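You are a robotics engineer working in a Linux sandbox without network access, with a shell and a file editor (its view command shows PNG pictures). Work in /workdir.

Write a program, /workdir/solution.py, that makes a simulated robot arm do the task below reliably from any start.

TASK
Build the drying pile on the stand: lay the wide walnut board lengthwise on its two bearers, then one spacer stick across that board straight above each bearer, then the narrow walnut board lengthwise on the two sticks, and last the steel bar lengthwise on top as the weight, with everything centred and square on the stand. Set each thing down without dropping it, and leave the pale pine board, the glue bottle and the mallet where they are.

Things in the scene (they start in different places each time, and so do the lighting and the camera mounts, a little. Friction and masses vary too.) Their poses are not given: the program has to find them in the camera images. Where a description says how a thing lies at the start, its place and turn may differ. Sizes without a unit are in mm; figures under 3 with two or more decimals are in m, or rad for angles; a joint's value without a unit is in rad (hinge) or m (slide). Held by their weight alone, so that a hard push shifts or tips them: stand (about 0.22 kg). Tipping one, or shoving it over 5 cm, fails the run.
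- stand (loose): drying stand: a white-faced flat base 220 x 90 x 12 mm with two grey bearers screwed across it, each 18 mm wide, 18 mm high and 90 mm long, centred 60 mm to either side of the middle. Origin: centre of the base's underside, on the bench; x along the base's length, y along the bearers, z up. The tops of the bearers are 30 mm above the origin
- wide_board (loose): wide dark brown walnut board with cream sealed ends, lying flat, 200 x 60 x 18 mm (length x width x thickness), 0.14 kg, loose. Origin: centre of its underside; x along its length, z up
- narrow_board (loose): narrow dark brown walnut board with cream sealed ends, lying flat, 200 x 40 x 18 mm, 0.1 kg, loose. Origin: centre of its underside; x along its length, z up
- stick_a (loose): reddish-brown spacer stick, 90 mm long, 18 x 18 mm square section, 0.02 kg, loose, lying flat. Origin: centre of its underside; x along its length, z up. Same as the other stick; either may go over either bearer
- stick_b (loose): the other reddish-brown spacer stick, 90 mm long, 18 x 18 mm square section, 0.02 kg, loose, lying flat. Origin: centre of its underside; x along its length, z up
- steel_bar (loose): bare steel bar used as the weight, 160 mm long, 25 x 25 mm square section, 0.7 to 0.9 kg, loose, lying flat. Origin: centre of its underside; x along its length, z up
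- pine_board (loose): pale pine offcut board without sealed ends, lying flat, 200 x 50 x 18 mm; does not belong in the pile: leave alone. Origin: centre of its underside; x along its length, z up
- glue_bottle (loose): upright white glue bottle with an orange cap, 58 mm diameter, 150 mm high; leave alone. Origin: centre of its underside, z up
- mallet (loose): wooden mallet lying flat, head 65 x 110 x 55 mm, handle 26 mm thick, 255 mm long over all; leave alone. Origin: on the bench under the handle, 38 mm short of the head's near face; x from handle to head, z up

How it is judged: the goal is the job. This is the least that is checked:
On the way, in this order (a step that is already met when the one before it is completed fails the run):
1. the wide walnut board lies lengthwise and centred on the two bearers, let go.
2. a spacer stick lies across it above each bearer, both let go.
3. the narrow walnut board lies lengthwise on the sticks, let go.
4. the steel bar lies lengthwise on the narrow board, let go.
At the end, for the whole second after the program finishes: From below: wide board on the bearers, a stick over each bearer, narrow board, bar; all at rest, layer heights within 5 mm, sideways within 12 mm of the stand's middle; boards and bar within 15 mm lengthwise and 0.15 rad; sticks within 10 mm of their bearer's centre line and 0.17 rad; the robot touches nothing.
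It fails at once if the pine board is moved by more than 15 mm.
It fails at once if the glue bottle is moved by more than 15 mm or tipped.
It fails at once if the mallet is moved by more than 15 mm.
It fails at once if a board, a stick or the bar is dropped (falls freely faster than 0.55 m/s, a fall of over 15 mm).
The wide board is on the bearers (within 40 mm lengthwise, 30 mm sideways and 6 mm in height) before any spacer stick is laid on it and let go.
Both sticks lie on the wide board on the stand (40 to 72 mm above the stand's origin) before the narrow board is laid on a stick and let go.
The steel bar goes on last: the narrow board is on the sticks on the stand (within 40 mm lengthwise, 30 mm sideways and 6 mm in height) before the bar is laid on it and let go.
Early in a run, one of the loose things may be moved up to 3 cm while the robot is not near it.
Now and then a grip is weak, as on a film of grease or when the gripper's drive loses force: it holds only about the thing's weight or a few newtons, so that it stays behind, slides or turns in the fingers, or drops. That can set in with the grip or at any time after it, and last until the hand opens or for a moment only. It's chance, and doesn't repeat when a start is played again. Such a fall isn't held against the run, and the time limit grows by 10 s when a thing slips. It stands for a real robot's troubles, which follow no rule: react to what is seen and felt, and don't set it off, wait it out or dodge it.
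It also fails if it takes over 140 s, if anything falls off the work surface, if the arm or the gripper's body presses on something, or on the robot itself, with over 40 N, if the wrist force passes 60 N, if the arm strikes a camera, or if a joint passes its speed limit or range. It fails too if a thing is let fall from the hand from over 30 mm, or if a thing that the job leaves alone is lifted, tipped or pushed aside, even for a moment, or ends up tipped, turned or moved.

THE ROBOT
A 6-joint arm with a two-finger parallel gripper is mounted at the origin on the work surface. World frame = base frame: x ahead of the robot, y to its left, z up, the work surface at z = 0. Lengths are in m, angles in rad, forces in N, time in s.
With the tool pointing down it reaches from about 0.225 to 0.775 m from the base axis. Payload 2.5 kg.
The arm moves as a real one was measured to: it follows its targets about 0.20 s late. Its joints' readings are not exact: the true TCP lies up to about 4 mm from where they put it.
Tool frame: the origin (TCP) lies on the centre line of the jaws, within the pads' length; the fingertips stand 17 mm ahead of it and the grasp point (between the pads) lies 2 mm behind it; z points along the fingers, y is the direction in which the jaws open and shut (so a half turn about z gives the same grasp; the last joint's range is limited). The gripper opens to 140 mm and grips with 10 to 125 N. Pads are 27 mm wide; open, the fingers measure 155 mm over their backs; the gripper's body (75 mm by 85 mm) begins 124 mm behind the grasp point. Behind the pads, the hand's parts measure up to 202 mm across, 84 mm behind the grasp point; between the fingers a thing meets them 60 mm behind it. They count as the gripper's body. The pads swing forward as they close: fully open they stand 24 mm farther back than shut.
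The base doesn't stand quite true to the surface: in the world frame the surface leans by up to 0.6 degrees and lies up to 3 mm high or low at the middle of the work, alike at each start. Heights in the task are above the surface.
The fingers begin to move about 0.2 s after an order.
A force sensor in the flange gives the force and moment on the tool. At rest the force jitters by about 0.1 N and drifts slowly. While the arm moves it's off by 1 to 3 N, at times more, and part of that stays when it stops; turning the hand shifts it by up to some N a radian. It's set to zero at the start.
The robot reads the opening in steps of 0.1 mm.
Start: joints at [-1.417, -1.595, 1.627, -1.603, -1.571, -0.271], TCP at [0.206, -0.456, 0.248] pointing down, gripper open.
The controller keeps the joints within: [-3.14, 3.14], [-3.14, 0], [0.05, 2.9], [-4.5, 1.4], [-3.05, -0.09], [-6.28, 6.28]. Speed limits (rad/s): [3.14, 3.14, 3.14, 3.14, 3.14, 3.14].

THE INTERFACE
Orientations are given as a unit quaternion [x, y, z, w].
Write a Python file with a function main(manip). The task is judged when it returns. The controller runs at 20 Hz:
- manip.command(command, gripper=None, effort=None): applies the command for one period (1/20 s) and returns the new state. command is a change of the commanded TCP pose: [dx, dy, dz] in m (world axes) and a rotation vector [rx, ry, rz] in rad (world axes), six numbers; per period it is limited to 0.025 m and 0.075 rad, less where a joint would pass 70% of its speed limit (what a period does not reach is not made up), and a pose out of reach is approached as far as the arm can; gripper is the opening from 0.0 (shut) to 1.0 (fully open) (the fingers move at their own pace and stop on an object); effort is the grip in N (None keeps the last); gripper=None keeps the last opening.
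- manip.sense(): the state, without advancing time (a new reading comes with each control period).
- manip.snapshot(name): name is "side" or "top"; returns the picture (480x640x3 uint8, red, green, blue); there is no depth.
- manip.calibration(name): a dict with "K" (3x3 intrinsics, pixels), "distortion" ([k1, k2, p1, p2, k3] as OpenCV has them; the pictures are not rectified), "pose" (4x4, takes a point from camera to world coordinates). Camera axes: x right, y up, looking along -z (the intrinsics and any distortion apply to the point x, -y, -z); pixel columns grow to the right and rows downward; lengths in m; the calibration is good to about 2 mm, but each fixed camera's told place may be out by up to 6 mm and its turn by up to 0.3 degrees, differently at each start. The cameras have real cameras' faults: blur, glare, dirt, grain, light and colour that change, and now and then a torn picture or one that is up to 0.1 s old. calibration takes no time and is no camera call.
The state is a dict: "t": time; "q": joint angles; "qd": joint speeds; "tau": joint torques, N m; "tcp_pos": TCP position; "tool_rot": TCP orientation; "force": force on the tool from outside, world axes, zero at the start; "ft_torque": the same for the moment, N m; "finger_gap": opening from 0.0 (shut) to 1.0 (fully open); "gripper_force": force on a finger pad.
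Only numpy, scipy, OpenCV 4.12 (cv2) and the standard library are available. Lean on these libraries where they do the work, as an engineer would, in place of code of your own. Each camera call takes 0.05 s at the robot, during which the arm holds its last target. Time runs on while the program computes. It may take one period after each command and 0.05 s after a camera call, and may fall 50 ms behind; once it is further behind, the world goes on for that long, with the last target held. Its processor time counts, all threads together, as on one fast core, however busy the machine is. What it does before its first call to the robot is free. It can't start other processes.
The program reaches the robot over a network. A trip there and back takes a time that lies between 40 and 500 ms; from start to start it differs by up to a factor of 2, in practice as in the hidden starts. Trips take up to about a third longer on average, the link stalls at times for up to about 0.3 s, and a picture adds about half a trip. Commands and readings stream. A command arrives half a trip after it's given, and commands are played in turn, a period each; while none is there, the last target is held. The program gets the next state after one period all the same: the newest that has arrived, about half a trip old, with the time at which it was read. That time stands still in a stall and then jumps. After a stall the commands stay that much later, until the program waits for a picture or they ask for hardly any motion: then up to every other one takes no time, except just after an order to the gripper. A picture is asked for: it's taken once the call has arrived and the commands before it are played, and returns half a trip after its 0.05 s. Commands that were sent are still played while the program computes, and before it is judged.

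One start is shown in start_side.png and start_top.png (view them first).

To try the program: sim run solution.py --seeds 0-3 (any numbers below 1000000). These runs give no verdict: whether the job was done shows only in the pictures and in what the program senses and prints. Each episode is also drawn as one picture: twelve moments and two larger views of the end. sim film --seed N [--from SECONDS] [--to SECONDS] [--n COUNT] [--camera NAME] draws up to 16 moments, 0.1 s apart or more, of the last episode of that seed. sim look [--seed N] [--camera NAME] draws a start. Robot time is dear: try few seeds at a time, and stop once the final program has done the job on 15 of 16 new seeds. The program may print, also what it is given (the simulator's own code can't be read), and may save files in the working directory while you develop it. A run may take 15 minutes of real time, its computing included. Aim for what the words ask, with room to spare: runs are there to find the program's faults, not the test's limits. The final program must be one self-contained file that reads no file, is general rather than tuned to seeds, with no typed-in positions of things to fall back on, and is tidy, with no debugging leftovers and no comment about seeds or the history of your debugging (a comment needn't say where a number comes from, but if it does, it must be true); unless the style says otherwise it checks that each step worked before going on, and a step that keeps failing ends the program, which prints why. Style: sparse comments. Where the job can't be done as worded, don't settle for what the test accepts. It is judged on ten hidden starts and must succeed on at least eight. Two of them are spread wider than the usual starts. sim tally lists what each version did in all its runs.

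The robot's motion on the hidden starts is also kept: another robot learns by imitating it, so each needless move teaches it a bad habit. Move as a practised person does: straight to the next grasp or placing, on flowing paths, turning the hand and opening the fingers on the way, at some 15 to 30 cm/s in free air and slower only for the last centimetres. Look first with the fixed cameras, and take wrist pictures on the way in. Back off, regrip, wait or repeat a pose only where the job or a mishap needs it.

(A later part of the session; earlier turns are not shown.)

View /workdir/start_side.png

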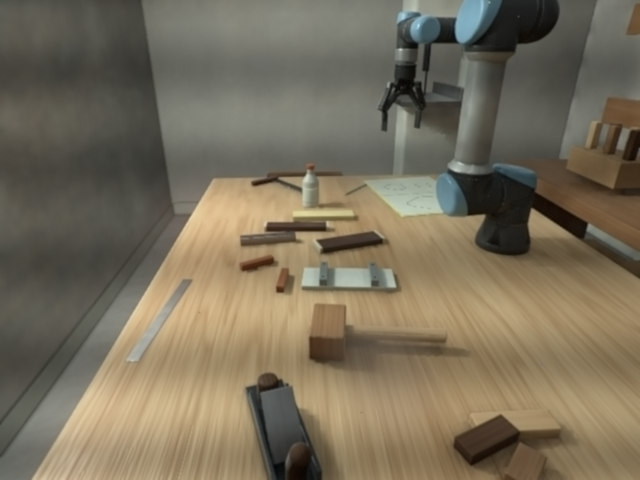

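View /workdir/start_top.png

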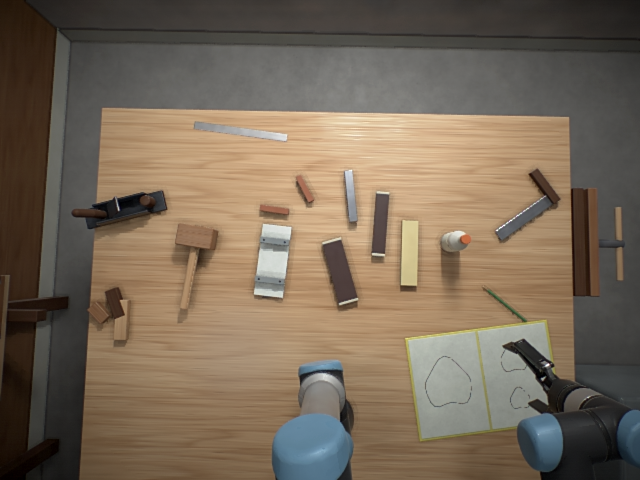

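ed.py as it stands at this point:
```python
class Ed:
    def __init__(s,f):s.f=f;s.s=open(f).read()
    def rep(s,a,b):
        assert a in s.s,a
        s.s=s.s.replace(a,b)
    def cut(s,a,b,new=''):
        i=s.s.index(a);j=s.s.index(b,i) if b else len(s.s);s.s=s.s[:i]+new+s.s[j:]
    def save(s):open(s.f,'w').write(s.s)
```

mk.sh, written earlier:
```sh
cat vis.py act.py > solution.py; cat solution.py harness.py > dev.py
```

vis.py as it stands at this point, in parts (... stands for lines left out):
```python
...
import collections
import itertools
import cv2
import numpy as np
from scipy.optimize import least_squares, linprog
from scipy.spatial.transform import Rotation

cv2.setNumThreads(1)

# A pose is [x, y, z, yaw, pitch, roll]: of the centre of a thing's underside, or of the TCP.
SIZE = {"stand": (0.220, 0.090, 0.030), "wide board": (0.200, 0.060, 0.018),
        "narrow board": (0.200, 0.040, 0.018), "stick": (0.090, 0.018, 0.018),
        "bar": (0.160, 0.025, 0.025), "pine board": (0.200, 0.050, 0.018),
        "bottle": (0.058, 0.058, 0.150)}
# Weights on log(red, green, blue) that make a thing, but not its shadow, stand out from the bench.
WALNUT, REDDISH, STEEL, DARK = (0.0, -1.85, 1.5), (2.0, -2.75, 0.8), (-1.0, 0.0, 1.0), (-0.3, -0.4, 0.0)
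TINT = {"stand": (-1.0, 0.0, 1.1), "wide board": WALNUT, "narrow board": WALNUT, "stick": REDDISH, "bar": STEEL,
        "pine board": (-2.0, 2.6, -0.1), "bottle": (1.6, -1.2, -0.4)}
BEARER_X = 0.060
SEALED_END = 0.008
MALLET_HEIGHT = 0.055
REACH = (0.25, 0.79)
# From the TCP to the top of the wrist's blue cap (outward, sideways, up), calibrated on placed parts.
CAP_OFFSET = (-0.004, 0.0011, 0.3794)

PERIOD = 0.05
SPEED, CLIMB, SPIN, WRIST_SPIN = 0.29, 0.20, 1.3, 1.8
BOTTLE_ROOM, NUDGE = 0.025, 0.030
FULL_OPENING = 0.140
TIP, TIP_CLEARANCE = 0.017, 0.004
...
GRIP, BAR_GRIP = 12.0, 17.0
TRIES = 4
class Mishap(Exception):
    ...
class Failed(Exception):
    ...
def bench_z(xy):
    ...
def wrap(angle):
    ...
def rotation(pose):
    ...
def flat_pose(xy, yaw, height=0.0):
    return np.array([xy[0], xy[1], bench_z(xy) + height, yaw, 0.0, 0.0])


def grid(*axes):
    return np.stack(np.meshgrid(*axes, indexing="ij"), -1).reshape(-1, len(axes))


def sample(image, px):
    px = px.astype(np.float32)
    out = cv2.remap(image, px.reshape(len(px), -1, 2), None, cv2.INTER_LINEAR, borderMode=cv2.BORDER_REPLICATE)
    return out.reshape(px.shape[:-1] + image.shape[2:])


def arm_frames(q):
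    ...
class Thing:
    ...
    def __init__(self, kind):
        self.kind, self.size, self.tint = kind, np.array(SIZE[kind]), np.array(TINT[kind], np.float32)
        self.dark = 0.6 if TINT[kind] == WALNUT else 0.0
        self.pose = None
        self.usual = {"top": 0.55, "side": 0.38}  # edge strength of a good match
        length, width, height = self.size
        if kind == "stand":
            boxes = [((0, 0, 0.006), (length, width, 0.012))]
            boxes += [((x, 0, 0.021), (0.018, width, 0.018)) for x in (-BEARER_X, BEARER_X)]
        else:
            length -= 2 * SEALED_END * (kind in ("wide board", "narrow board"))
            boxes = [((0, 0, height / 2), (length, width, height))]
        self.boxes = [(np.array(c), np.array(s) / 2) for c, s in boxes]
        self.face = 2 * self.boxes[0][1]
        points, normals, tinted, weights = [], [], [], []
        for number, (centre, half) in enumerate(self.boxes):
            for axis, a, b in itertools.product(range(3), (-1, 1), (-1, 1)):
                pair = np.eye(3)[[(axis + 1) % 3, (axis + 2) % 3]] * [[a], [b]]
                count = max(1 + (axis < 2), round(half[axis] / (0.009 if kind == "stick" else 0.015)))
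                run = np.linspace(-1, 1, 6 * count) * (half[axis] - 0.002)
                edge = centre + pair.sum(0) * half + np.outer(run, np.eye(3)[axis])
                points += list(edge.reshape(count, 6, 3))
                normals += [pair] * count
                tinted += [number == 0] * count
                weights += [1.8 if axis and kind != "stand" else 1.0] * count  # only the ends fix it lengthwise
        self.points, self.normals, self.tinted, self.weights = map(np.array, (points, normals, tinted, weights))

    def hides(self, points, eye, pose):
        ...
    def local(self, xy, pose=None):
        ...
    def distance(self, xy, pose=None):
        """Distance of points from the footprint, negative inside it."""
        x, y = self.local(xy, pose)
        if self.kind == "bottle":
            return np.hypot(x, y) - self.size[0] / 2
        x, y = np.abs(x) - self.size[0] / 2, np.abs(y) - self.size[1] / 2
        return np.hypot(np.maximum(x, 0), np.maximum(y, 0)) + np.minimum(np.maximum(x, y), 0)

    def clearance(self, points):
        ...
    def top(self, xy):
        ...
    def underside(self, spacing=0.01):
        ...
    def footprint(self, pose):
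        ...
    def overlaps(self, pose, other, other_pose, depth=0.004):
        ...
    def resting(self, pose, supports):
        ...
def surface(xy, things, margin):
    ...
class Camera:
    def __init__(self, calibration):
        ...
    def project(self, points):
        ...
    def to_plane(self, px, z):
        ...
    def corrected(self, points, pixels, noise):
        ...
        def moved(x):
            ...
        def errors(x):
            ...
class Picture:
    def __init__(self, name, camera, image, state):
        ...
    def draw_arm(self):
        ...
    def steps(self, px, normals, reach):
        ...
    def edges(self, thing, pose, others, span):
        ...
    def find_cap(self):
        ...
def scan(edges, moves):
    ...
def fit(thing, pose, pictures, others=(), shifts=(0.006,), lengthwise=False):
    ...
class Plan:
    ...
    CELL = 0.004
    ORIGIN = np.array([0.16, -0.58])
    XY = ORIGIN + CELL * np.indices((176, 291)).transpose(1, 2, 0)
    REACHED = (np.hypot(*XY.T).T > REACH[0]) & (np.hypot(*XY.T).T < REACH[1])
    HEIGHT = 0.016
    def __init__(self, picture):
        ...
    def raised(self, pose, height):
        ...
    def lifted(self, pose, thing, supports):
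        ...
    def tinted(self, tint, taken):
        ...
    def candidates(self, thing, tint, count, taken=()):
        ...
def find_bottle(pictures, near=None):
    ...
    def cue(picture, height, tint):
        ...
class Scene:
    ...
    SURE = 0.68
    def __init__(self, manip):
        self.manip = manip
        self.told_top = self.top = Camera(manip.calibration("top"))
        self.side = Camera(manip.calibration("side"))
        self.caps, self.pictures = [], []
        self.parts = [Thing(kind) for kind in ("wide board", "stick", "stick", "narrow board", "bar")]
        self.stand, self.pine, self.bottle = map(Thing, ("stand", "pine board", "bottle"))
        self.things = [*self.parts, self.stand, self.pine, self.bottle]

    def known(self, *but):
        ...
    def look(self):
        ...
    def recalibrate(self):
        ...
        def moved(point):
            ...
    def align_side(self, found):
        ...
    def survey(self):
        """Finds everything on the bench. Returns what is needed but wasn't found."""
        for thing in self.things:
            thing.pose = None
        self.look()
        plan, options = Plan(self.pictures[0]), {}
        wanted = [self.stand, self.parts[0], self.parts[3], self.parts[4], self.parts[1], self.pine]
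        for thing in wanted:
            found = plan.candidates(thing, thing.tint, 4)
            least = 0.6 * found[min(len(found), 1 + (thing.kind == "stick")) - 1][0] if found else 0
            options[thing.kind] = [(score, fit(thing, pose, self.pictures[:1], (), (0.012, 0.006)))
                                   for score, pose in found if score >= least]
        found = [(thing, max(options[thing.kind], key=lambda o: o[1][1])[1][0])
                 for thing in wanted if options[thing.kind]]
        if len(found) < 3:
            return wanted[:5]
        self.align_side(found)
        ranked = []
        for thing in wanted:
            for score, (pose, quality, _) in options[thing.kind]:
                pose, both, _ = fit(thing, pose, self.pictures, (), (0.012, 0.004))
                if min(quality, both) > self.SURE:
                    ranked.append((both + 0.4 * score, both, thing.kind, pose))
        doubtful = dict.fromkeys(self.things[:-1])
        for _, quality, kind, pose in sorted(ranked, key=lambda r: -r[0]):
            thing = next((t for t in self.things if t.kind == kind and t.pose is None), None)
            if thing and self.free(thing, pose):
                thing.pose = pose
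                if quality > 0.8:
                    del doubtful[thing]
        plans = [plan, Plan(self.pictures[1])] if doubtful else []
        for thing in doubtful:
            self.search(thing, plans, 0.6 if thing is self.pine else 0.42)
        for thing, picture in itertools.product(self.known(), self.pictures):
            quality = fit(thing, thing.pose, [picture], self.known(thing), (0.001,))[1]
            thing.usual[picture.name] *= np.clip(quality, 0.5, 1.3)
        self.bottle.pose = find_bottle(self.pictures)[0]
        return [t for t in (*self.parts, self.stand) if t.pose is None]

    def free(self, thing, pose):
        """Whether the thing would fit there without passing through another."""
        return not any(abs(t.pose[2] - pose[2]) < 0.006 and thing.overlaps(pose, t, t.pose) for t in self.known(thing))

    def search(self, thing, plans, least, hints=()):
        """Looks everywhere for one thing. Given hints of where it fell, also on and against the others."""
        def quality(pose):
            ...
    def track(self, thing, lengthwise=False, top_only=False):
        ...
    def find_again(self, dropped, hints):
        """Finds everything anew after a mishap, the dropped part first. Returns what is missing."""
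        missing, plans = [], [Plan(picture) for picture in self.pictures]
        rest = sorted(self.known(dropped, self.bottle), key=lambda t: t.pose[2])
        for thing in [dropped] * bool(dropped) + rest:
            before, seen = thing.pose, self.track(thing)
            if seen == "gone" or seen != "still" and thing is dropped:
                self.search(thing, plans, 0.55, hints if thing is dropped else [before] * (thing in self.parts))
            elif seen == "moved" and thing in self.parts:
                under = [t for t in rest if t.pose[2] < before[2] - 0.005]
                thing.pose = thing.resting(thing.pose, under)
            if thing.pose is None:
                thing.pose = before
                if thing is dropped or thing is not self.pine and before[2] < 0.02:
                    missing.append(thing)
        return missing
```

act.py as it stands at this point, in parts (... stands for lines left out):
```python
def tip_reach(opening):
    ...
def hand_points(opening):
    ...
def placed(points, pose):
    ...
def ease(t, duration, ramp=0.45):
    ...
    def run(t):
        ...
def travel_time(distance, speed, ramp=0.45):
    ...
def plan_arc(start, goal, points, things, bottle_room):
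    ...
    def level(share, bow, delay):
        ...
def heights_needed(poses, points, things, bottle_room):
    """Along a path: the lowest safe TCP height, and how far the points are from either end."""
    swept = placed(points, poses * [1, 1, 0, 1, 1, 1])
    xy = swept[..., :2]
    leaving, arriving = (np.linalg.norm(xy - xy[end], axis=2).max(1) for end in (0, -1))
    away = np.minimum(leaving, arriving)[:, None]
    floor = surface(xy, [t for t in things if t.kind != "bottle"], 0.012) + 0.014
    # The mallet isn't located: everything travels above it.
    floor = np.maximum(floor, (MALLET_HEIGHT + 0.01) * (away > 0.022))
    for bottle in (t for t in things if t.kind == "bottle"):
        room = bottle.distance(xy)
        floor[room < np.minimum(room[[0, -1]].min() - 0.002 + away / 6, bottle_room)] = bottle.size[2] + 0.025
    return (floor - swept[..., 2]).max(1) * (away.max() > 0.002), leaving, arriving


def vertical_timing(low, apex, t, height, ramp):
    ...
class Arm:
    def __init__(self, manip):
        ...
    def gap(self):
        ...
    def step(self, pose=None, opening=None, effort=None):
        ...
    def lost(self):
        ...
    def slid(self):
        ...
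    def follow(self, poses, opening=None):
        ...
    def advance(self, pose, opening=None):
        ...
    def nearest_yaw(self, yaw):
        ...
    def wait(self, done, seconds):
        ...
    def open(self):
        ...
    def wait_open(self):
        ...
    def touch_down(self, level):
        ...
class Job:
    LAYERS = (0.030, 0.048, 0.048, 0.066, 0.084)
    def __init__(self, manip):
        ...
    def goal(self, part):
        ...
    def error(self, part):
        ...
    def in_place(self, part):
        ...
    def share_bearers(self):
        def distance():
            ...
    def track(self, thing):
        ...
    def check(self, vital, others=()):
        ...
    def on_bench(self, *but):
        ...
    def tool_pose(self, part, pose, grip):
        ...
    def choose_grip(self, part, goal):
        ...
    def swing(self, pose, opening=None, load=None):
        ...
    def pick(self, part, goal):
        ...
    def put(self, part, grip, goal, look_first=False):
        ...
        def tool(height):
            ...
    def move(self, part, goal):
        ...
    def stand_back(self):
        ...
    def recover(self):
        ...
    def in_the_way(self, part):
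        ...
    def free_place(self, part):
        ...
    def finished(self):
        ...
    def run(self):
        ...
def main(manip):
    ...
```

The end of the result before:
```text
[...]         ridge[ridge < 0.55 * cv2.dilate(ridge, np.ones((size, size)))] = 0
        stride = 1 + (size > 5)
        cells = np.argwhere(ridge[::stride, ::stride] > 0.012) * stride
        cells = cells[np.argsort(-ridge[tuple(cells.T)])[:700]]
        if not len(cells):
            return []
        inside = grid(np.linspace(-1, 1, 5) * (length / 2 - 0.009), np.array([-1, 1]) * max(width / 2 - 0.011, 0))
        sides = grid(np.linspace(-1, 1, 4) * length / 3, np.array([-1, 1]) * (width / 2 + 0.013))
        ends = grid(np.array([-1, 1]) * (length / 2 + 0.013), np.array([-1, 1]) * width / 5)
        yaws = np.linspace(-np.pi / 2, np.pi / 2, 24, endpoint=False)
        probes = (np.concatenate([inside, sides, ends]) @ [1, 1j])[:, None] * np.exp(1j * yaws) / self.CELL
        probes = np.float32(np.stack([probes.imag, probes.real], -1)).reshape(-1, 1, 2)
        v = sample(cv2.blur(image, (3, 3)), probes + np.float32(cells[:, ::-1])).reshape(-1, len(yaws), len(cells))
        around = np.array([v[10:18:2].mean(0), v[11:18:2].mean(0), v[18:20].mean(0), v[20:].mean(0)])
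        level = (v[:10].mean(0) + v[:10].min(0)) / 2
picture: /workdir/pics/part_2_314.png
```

```bash
cd /workdir && sim film --seed 314 --camera side --from 3.8 --to 7 --n 12;  sim film --seed 314 --camera top --from 0 --to 8 --n 4; sim look --seed 314 --camera top
```

```text
picture: /workdir/pics/part_3_314.png
picture: /workdir/pics/part_4_314.png
picture: /workdir/pics/look_3.png
```

View /workdir/pics/part_3_314.png

View /workdir/pics/part_4_314.png

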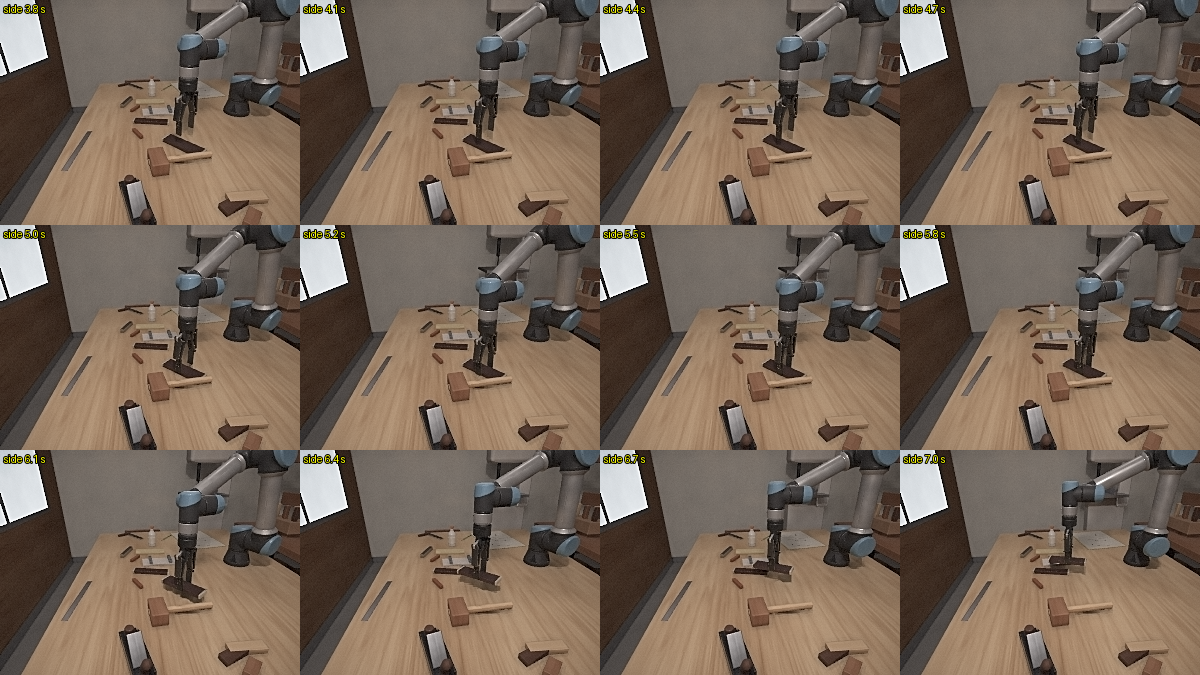

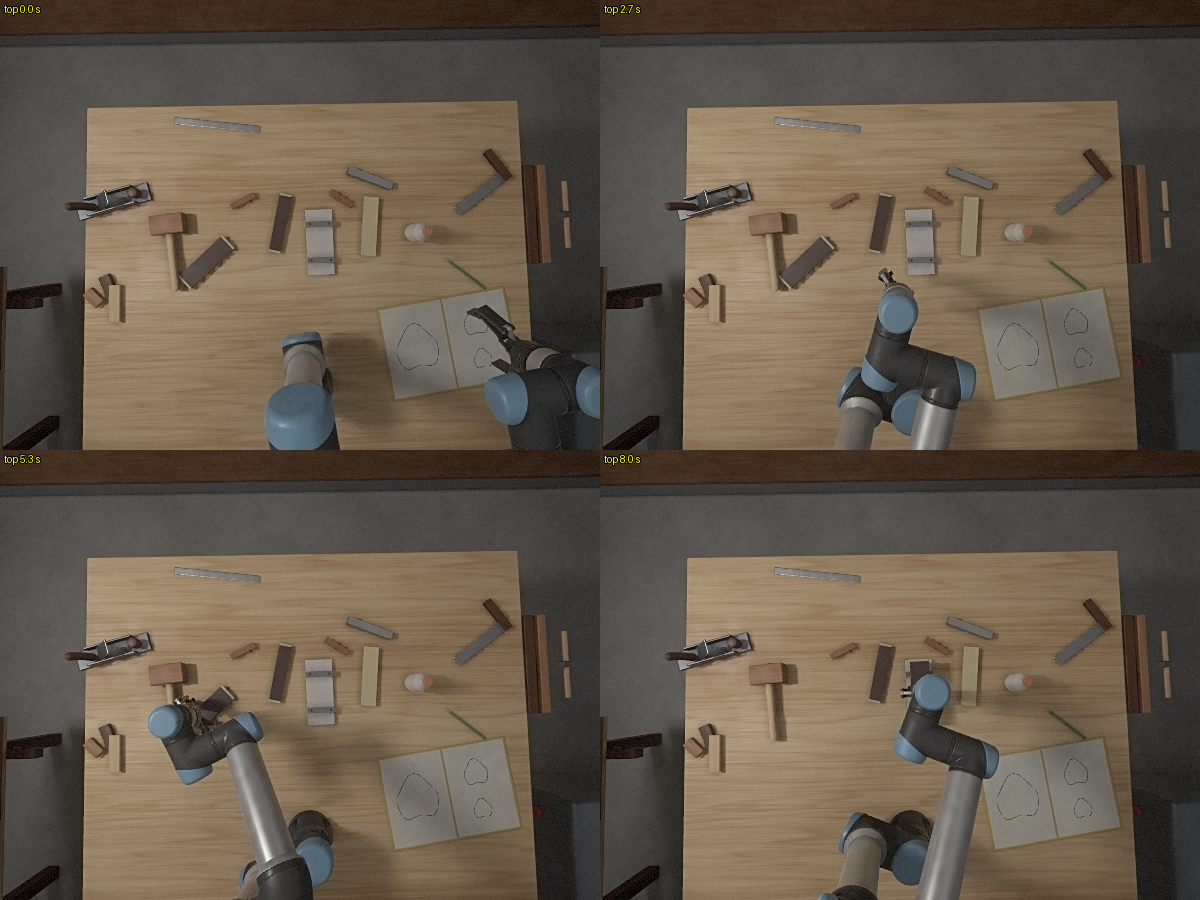

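```bash
cd /workdir && sim film --seed 314 --camera top --from 0 --to 30 --n 2;  sim film --seed 314 --camera side --from 5.7 --to 6.6 --n 4; python3 -c "
import cv2
for f in ('5','6'): print(cv2.imread(f'pics/part_{f}_314.png').shape)
a=cv2.imread('pics/part_5_314.png');w=a.shape[1]//2
c=[cv2.resize(a[190:310,x+130:x+250],None,fx=5,fy=5,interpolation=cv2.INTER_CUBIC) for x in (0,w)]
b=cv2.imread('pics/part_6_314.png')
d=[cv2.resize(b[y+240:y+360,x+270:x+470],None,fx=3,fy=3,interpolation=cv2.INTER_CUBIC) for y in (0,450) for x in (0,600)]
import numpy as np
cv2.imwrite('pics/m1.png',np.vstack([np.hstack(c),np.hstack(d[:2]),np.hstack(d[2:])]))
"
```

View /workdir/pics/m1.png

```text
picture: /workdir/pics/part_5_314.png
picture: /workdir/pics/part_6_314.png
(450, 1200, 3)
(900, 1200, 3)
```

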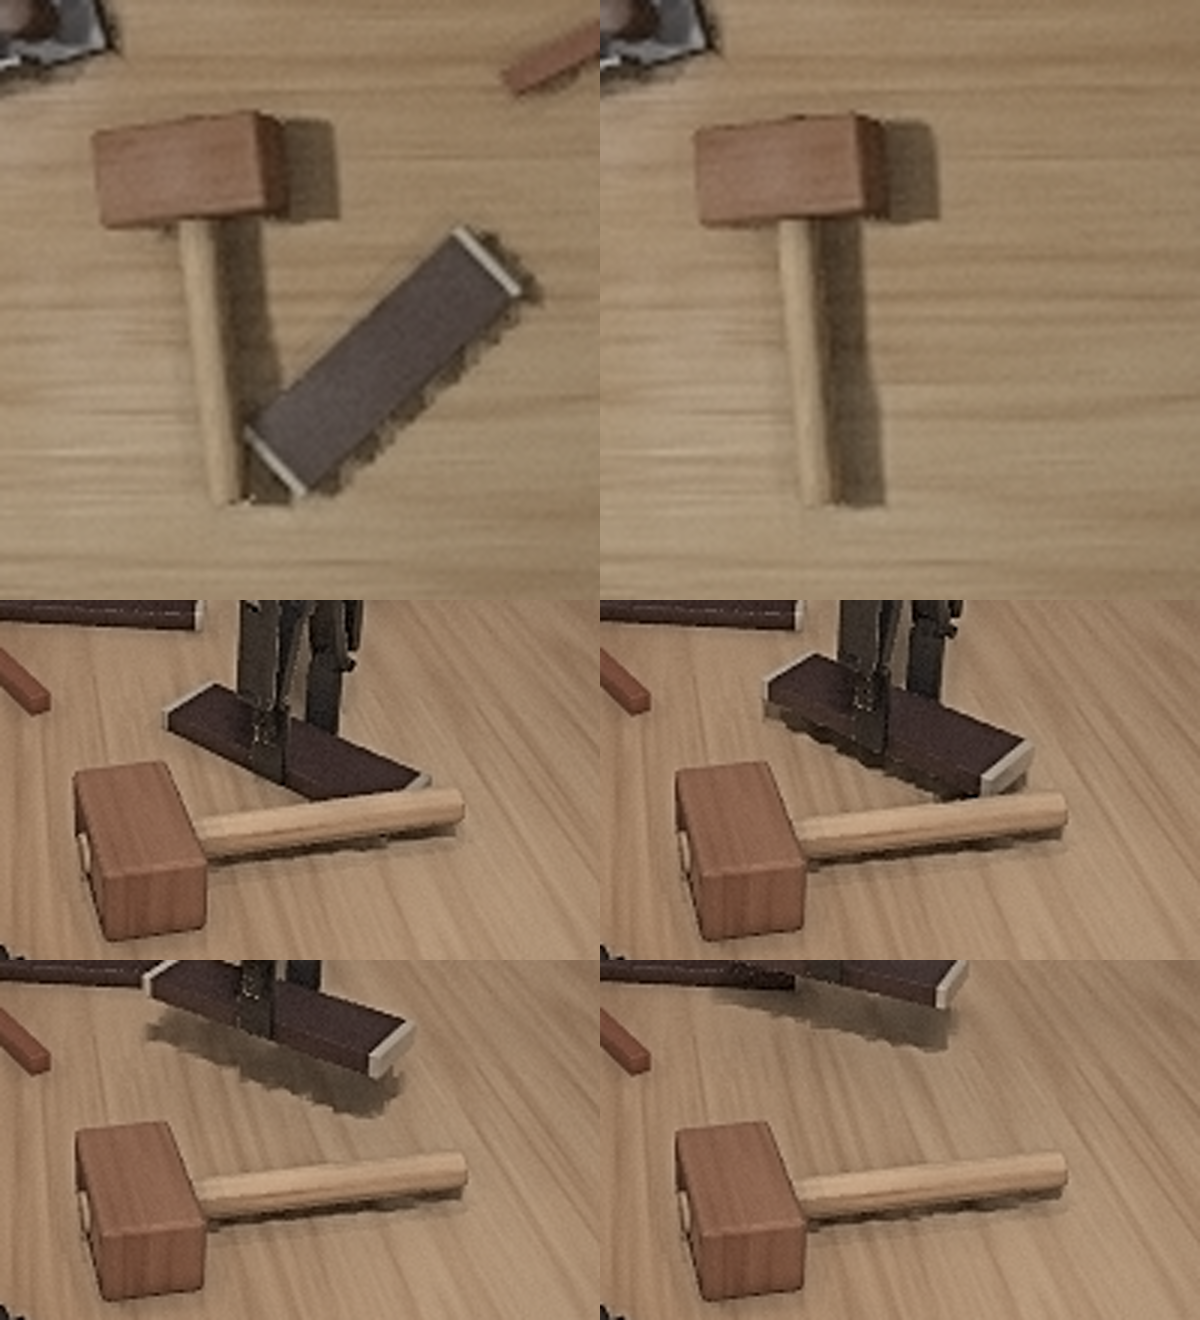

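```bash
cd /workdir && cp vis.py vis14.py && cp act.py act14.py && cat t1.py | head -40; cat rp.py; cat t11.py; python3 - <<'E'
from ed import Ed
e=Ed('vis.py')
e.rep('''        "bottle": (0.058, 0.058, 0.150)}
''','''        "bottle": (0.058, 0.058, 0.150), "mallet": (0.110, 0.065, 0.055)}
# The mallet's pose and size are its head's; its round handle is taken as a box: centre, size.
HANDLE = (0, 0.126, 0.0275), (0.024, 0.187, 0.018)
''')
e.rep('''"bottle": (1.6, -1.2, -0.4)}''','''"bottle": (1.6, -1.2, -0.4), "mallet": REDDISH}''')
e.rep('''MALLET_HEIGHT = 0.055
''','')
e.rep('''boxes = [((0, 0, height / 2), (length, width, height))]
''','''boxes = [((0, 0, height / 2), (length, width, height))] + [HANDLE] * (kind == "mallet")
''')
e.rep('''        x, y = np.abs(x) - self.size[0] / 2, np.abs(y) - self.size[1] / 2
        return np.hypot(np.maximum(x, 0), np.maximum(y, 0)) + np.minimum(np.maximum(x, y), 0)
''','''        if self.kind == "mallet":
            return np.minimum(box_distance(x, y, self.size), box_distance(x, y - HANDLE[0][1], HANDLE[1]))
        return box_distance(x, y, self.size)
''')
e.rep('''def sample(image, px):''','''def box_distance(x, y, size):
    x, y = np.abs(x) - size[0] / 2, np.abs(y) - size[1] / 2
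    return np.hypot(np.maximum(x, 0), np.maximum(y, 0)) + np.minimum(np.maximum(x, y), 0)


def sample(image, px):''')
e.rep('''        self.stand, self.pine, self.bottle = map(Thing, ("stand", "pine board", "bottle"))
        self.things = [*self.parts, self.stand, self.pine, self.bottle]''','''        self.stand, self.pine, self.mallet, self.bottle = map(Thing, ("stand", "pine board", "mallet", "bottle"))
        self.things = [*self.parts, self.stand, self.pine, self.mallet, self.bottle]''')
e.rep('dict.fromkeys(self.things[:-1])','dict.fromkeys((*self.parts, self.stand, self.pine))')
e.rep('''        for thing, picture in itertools.product(self.known(), self.pictures):
''','''        self.find_mallet(plan)
        for thing, picture in itertools.product(self.known(), self.pictures):
''')
e.rep('''    def free(self, thing, pose):''','''    def find_mallet(self, plan):
        """Finds the head by its colour, then the side of it that the handle is on."""
        mallet, others = self.mallet, self.known()
        found = [fit(mallet, pose + [0, 0, 0, turn, 0, 0], self.pictures, others, (0.012, 0.006, 0.002))
                 for _, pose in plan.candidates(mallet, mallet.tint, 2, others) for turn in (0, np.pi)]
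        self.dbg = found
        pose, quality, _ = max(found, key=lambda f: f[1], default=(None, 0, 0))
        if quality > self.SURE and self.free(mallet, pose):
            mallet.pose = pose

    def free(self, thing, pose):''')
e.rep('self.known(dropped, self.bottle), key','self.known(dropped, self.bottle, self.mallet), key')
e.save()
e=Ed('act.py')
e.rep('''    # The mallet isn't located: everything travels above it.
    floor = np.maximum(floor, (MALLET_HEIGHT + 0.01) * (away > 0.022))''','''    # Everything travels above the mallet's height, in case it wasn't found or has been nudged.
    floor = np.maximum(floor, (SIZE["mallet"][2] + 0.01) * (away > 0.022))''')
e.save()
E
sh mk.sh; ls data | wc -l; ls data/r*.pkl | wc -l
```

```text
import pickle,time,sys
from vis import *
def draw(im,cam,th,pose,Z,col):
    p=th.points@rotation(pose).T+pose[:3];n=th.normals@rotation(pose).T
    f=(np.einsum('nij,nj->ni',n,cam.eye-p.mean(1))>0).any(1)
    for a in cam.project(p[f]): cv2.line(im,tuple(((a[0]+.5)*Z).astype(int).tolist()),tuple(((a[-1]+.5)*Z).astype(int).tolist()),col,1)
class M:
    def __init__(s,d,j=0):s.d=d;s.j=j
    def calibration(s,n):return s.d['cal_'+n]
    def snapshot(s,n):return s.d[n][s.j]
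    def sense(s):return s.d['s']
if __name__=='__main__':
  out=[];out2=[]
  for i in range(20):
    d=pickle.load(open(f'data/s{i}.pkl','rb'));t=time.process_time()
    S=Scene(M(d));miss=S.survey();t=time.process_time()-t
    S2=Scene(M(d,1));S2.survey()
    df=[min([np.abs(a.pose-b.pose)[:2].max() for b in S2.known() if b.kind==a.kind]+[9]) for a in S.known()]
    q=[[fit(a,a.pose,[p],S.known(a),(.001,))[1] for p in S.pictures] for a in S.known(S.bottle)]
    print(i,round(t,2),[a.kind for a in S.things if a.pose is None],(np.array(df)*1000).round().astype(int),' '.join('%d/%d'%(a*100,b*100) for a,b in q),find_bottle(S.pictures)[1])
    for n,c,o,Z in(('top',S.top,out,2),('side',S.side,out2,2)):
        im=cv2.resize(d[n][0][:,:,::-1],None,fx=Z,fy=Z,interpolation=cv2.INTER_CUBIC)
        for a in S.known():draw(im,c,a,a.pose,Z,(0,255,0))
        o.append(im[280:640,300:1000] if n=='top' else im[340:740,380:980])
  for k in range(2):
    cv2.imwrite(f'pics/m{k}.png',np.vstack([np.hstack(out[k*10+j*2:k*10+j*2+2]) for j in range(5)]))
  cv2.imwrite(f'pics/m2.png',np.vstack([np.hstack(out2[j*3+6:j*3+9]) for j in range(4)]))
from solution import *
import pickle
np.set_printoptions(precision=3,suppress=True,linewidth=200)
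def load(k):
    r=pickle.load(open(f'data/r{k}.pkl','rb'))
    r['looks']=[(n,im if im.ndim==3 else cv2.imdecode(im,1),s) for n,im,s in r['looks']];return r
def crop(r,n,t,p,Z=5,w=45):
    L=[l for l in r['looks'] if l[0]==n];_,im,s=min(L,key=lambda l:abs(l[2]['t']-t))
    c=Camera(r['cal'][n]).project(np.array(p))
    return cv2.resize(cv2.getRectSubPix(im[:,:,::-1].copy(),(2*w,2*w),tuple(map(float,c))),None,fx=Z,fy=Z,interpolation=cv2.INTER_CUBIC)
from rp import *
from t1 import M
o=[]
for i in range(20):
    d=pickle.load(open(f'data/s{i}.pkl','rb'));S=Scene(M(d));S.survey();b=S.bottle.pose[:3];r=[]
    for n,c in(('top',S.top),('side',S.side)):
        m=c.project(b+[0,0,.08]);im=cv2.resize(cv2.getRectSubPix(d[n][0][:,:,::-1].copy(),(50,56),tuple(map(float,m))),None,fx=4,fy=4,interpolation=cv2.INTER_CUBIC)
        a=np.linspace(0,6.28,24)
        for rad,z in((.029,0),(.029,.095),(.014,.15)):
            for p in c.project(b+np.c_[rad*np.cos(a),rad*np.sin(a),z+0*a]):cv2.circle(im,tuple(((p-m)*4+[100,112]).astype(int).tolist()),1,(0,200,0),-1)
        r.append(im)
    o.append(np.hstack(r))
cv2.imwrite('pics/m0.png',np.vstack([np.hstack(o[i*4:i*4+4]) for i in range(5)]))
79
21
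```

```bash
cd /workdir && cat > t13.py <<'E'
from rp import *
from t1 import M,draw
import glob,time
D=[pickle.load(open(f'data/s{i}.pkl','rb')) for i in range(20)]
for f in sorted(glob.glob('data/r*.pkl')):
    try:
        r=load(f[6:-4]);L=r['looks'][:2];d={n:[im] for n,im,s in L};d['s']=L[1][2];d['cal_top']=r['cal']['top'];d['cal_side']=r['cal']['side'];d['top'],d['side'];D.append(d)
    except Exception as e: print(f,e)
fm=Scene.find_mallet
def f(s,p):
    t=time.process_time();fm(s,p);s.dt=time.process_time()-t
Scene.find_mallet=f
o=[]
for i,d in enumerate(D):
    S=Scene(M(d));S.survey();m=S.mallet
    gap=None if m.pose is None else min(m.distance(p.footprint(p.pose)).min() for p in S.parts+[S.stand] if p.pose is not None)
    print(i,round(S.dt,3),m.pose if m.pose is None else m.pose[[0,1,3]],[round(q,2) for _,q,_ in getattr(S,'dbg',[])],gap and round(gap*1000), m.pose is not None and S.track(m))
    p=m.pose if m.pose is not None else np.array([.5,.4,0,0,0,0]);c=S.top.project(p[:3]+rotation(p)@[0,.09,0])
    im=cv2.resize(d['top'][0][:,:,::-1],None,fx=2,fy=2,interpolation=cv2.INTER_CUBIC)
    if m.pose is not None:draw(im,S.top,m,m.pose,2,(0,255,0))
    o.append(cv2.putText(cv2.getRectSubPix(im,(200,200),tuple(map(float,2*c))),str(i),(3,15),0,.5,(255,255,255)))
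o+=[o[0]*0]*(-len(o)%7)
cv2.imwrite('pics/m0.png',np.vstack([np.hstack(o[i:i+7]) for i in range(0,len(o),7)]))
E
python3 t13.py
```

View /workdir/pics/m0.png

```text
data/r459492.pkl pickle data was truncated
0 0.122 None [np.float64(0.35), np.float64(0.58), np.float64(0.17), np.float64(0.34)] None False
1 0.159 None [np.float64(0.26), np.float64(0.3), np.float64(0.2), np.float64(0.38)] None False
2 0.096 [0.495 0.378 1.6  ] [np.float64(0.7), np.float64(0.39), np.float64(0.29), np.float64(0.22)] 45 still
3 0.144 None [np.float64(0.27), np.float64(0.19), np.float64(0.31), np.float64(0.2)] None False
4 0.108 [0.578 0.409 1.328] [np.float64(0.71), np.float64(0.31), np.float64(0.29), np.float64(0.35)] 34 still
5 0.199 None [np.float64(0.59), np.float64(0.28), np.float64(0.27), np.float64(0.25)] None False
6 0.088 None [np.float64(0.37), np.float64(0.6), np.float64(0.23), np.float64(0.43)] None False
7 0.084 None [np.float64(0.59), np.float64(0.33), np.float64(0.25), np.float64(0.36)] None False
8 0.11 None [np.float64(0.27), np.float64(0.54), np.float64(0.34), np.float64(0.37)] None False
9 0.154 None [np.float64(0.31), np.float64(0.22), np.float64(0.18), np.float64(0.29)] None False
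10 0.114 None [np.float64(0.65), np.float64(0.35), np.float64(0.21), np.float64(0.36)] None False
11 0.115 None [np.float64(0.32), np.float64(0.57), np.float64(0.29), np.float64(0.29)] None False
12 0.149 None [np.float64(0.38), np.float64(0.64), np.float64(0.27), np.float64(0.27)] None False
13 0.097 None [np.float64(0.23), np.float64(0.31), np.float64(0.31), np.float64(0.38)] None False
14 0.098 None [np.float64(0.31), np.float64(0.63), np.float64(0.52), np.float64(0.23)] None False
15 0.097 [0.546 0.374 1.385] [np.float64(0.76), np.float64(0.38), np.float64(0.25), np.float64(0.25)] 35 still
16 0.098 None [np.float64(0.44), np.float64(0.67), np.float64(0.39), np.float64(0.33)] None False
17 0.112 None [np.float64(0.28), np.float64(0.57), np.float64(0.17), np.float64(0.17)] None False
18 0.1 None [np.float64(0.34), np.float64(0.37), np.float64(0.32), np.float64(0.31)] None False
19 0.139 None [np.float64(0.3), np.float64(0.66), np.float64(0.2), np.float64(0.36)] None False
20 0.106 None [np.float64(0.33), np.float64(0.24), np.float64(0.28), np.float64(0.26)] None False
21 0.102 [0.579 0.408 1.326] [np.float64(0.72), np.float64(0.31), np.float64(0.29), np.float64(0.37)] 34 still
22 0.1 None [np.float64(0.22), np.float64(0.27), np.float64(0.15), np.float64(0.36)] None False
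23 0.105 None [np.float64(0.33), np.float64(0.57), np.float64(0.17), np.float64(0.31)] None False
24 0.113 [0.546 0.374 1.384] [np.float64(0.78), np.float64(0.39), np.float64(0.24), np.float64(0.21)] 35 still
25 0.109 [0.509 0.477 1.805] [np.float64(0.39), np.float64(0.69), np.float64(0.24), np.float64(0.23)] 172 still
26 0.205 None [np.float64(0.28), np.float64(0.59), np.float64(0.26), np.float64(0.35)] None False
27 0.224 None [np.float64(0.39), np.float64(0.2), np.float64(0.21), np.float64(0.31)] None False
28 0.088 None [np.float64(0.41), np.float64(0.67), np.float64(0.18), np.float64(0.25)] None False
29 0.126 None [np.float64(0.35), np.float64(0.59), np.float64(0.21), np.float64(0.3)] None False
30 0.123 None [np.float64(0.45), np.float64(0.65), np.float64(0.26), np.float64(0.19)] None False
31 0.095 [0.476 0.349 1.292] [np.float64(0.75), np.float64(0.54), np.float64(0.23), np.float64(0.29)] 76 still
32 0.09 None [np.float64(0.4), np.float64(0.16), np.float64(0.21), np.float64(0.28)] None False
33 0.079 None [np.float64(0.51), np.float64(0.63), np.float64(0.25), np.float64(0.33)] None False
34 0.098 None [np.float64(0.32), np.float64(0.62), np.float64(0.52), np.float64(0.23)] None False
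35 0.113 None [np.float64(0.26), np.float64(0.58), np.float64(0.29), np.float64(0.35)] None False
36 0.101 [0.505 0.394 1.636] [np.float64(0.37), np.float64(0.72), np.float64(0.26), np.float64(0.21)] 43 still
37 0.089 None [np.float64(0.25), np.float64(0.29), np.float64(0.39), np.float64(0.37)] None False
38 0.116 None [np.float64(0.65), np.float64(0.34), np.float64(0.2), np.float64(0.38)] None False
39 0.099 None [np.float64(0.31), np.float64(0.57), np.float64(0.14), np.float64(0.22)] None False
```

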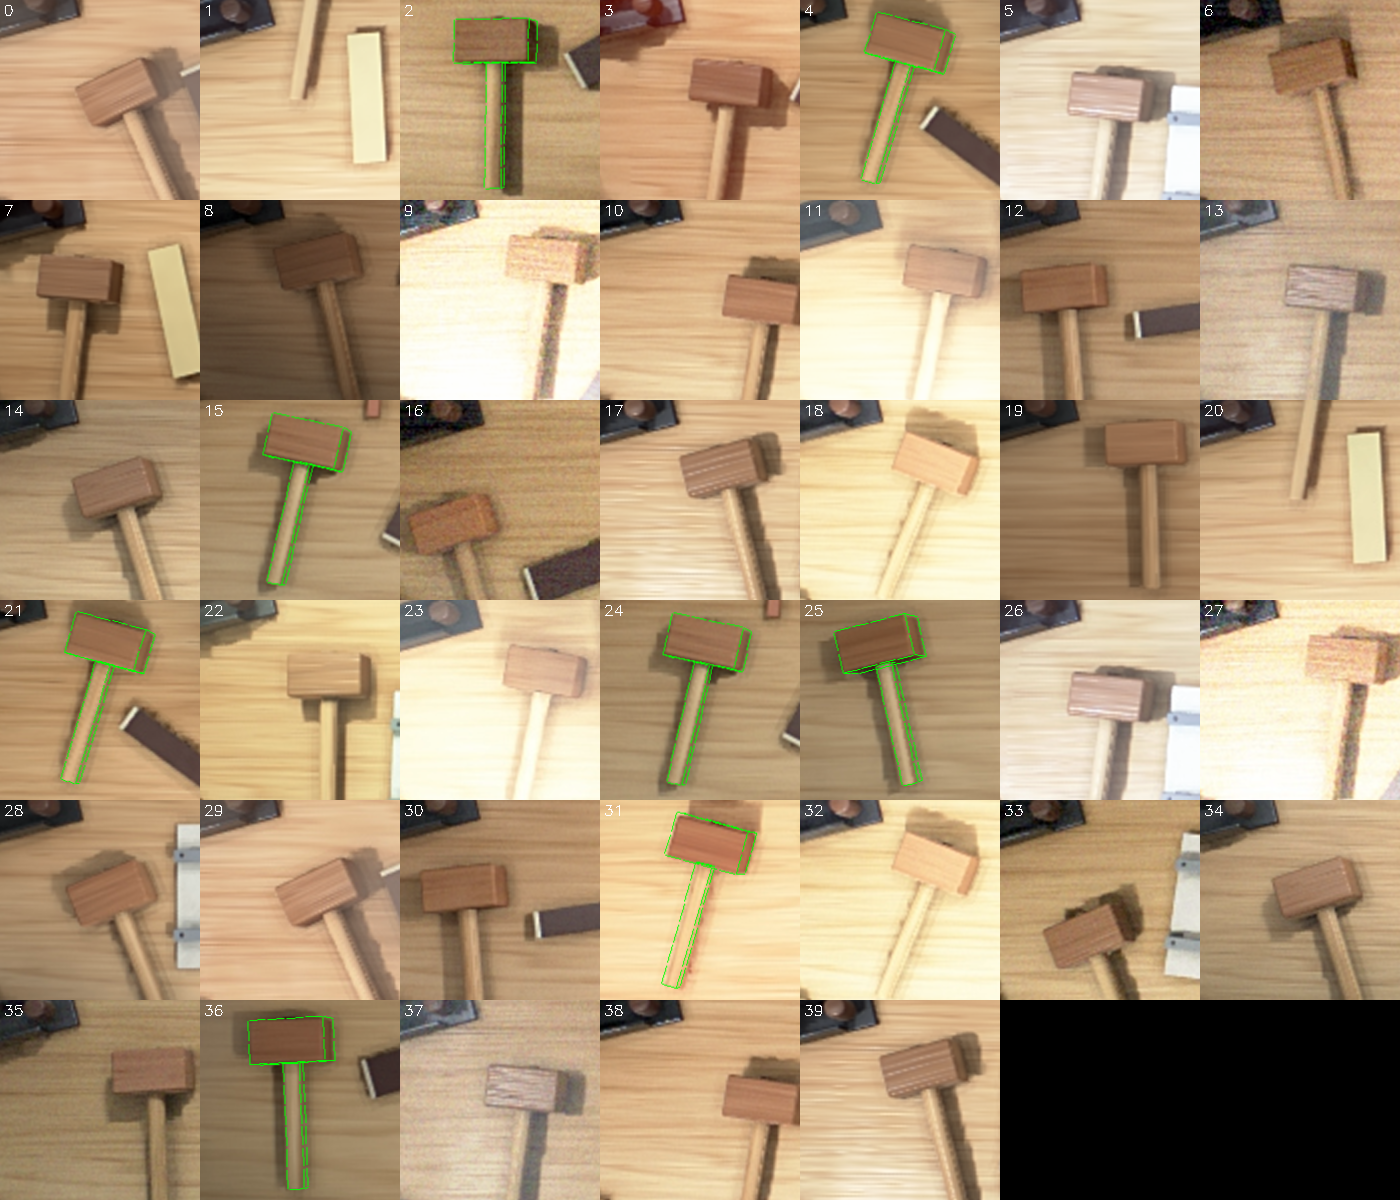

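```bash
cd /workdir && cat > t14.py <<'E'
exec(open('t13.py').read().split('fm=Scene')[0])
SS=[]
Scene.find_mallet=lambda s,p:None
for d in D:
    S=Scene(M(d));S.survey();SS.append((S,Plan(S.pictures[0])))
for tint in [(2,-2.75,.8),(1.4,-2.4,.3),(1,-2,0),(.8,-1.6,0),(1.5,-3,.5),(2,-3.5,0),(0,-1,0),(2,-4,1)]:
    m=Thing('mallet');m.tint=np.float32(tint);Q=[];R=[];W=[]
    for S,plan in SS:
        o=[t for t in S.known(S.bottle)]
        c=plan.candidates(m,m.tint,3,o)
        F=[fit(m,p+[0,0,0,t,0,0],S.pictures,o,(.016,.006,.002)) for _,p in c for t in(0,np.pi)]
        q=[f[1] for f in F] or [0];k=int(np.argmax(q));Q.append(q[k]);R.append(k//2);W.append(max([f[1] for f in F if abs(np.sin(f[0][3]))<.7 or np.sin(f[0][3])<0 or f[0][1]<.25]+[0]))
    print(tint,'\n',(np.array(Q)*100).astype(int),'\n',(np.array(W)*100).astype(int),'\n',''.join(map(str,R)))
E
python3 t14.py
```

```text
data/r459492.pkl pickle data was truncated
(2, -2.75, 0.8) 
 [58 38 70 31 71 59 60 58 53 54 65 56 64 43 62 76 66 57 36 65 32 72 56 57 77 68 59 54 66 58 65 74 37 63 62 57 72 42 64 57] 
 [40 38 38 31 36 43 42 36 37 33 39 29 37 43 52 37 51 31 36 40 32 36 35 33 39 38 43 36 41 35 44 53 31 50 52 36 37 42 40 30] 
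 0101000002000200000000200002000000000100
(1.4, -2.4, 0.3) 
 [33 42 41 32 75 55 44 45 60 58 71 35 33 41 45 38 69 41 43 39 42 76 41 35 32 77 34 57 72 38 33 82 43 49 46 45 76 39 40 40] 
 [33 42 41 32 39 33 44 45 38 40 37 35 33 41 45 38 55 41 41 39 42 39 41 35 32 46 34 34 46 38 33 61 40 49 46 45 45 39 40 40] 
 1020120112211011200201002111110001121021
(1, -2, 0) 
 [39 43 38 33 76 35 47 46 37 58 35 36 40 42 47 39 56 42 42 41 44 77 42 36 44 40 35 58 39 39 40 83 44 58 47 37 76 32 41 42] 
 [39 43 38 33 40 35 47 46 37 41 35 36 40 42 47 39 56 42 42 41 44 54 42 36 44 40 35 40 39 39 40 62 41 42 47 37 41 32 41 42] 
 1010200102110211111202112011010002122121
(0.8, -1.6, 0) 
 [38 42 37 32 74 54 45 45 35 57 69 35 39 41 46 38 55 40 41 40 43 74 41 34 32 39 34 57 37 38 40 81 43 57 46 36 74 31 40 41] 
 [38 42 37 32 39 33 45 45 35 40 37 35 39 41 46 38 55 40 41 40 43 53 41 34 32 39 34 39 37 38 40 60 40 40 46 36 40 31 40 41] 
 1020220102200211122202012011010002121120
(1.5, -3, 0.5) 
 [39 44 42 33 77 35 47 43 36 56 35 36 39 43 47 40 56 56 44 41 44 78 43 36 44 41 36 59 39 39 40 84 44 51 47 49 78 40 34 56] 
 [39 44 42 33 40 35 47 43 36 42 35 36 39 43 47 40 56 56 42 41 44 54 43 36 44 41 36 38 39 39 40 63 41 51 47 49 43 40 34 56] 
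 1010200002110111112202102221010012121211
(2, -3.5, 0) 
 [41 45 43 34 81 38 49 47 40 43 37 39 42 44 49 45 58 44 47 43 46 82 46 40 46 42 38 43 42 41 39 88 47 38 49 50 82 41 36 45] 
 [41 45 43 34 42 38 49 47 40 43 37 39 42 44 49 45 58 44 44 43 46 56 46 40 46 42 38 43 42 41 39 68 44 38 49 50 46 41 36 45] 
 2020202101120112121102112212020112122112
(0, -1, 0) 
 [38 42 41 32 72 34 45 46 36 56 38 35 40 32 47 40 52 40 41 41 43 73 41 34 41 39 34 56 38 38 46 79 40 57 47 49 44 29 27 41] 
 [38 42 41 32 54 34 45 46 36 41 38 35 40 28 47 40 52 40 41 41 43 53 41 34 41 39 34 41 38 38 46 59 40 40 47 49 44 29 27 41] 
 0020220101201112110202002021012102122101
(2, -4, 1) 
 [39 44 42 34 78 35 46 48 64 57 35 37 40 64 48 40 56 57 45 34 43 79 43 39 44 81 36 38 75 39 41 85 45 51 47 49 79 41 35 56] 
 [39 44 42 34 41 35 46 48 41 42 35 37 40 43 48 40 56 57 42 34 43 40 43 37 44 49 36 38 49 39 41 64 42 51 47 49 46 41 35 56] 
 1011201122120211111211111221110012121111
```

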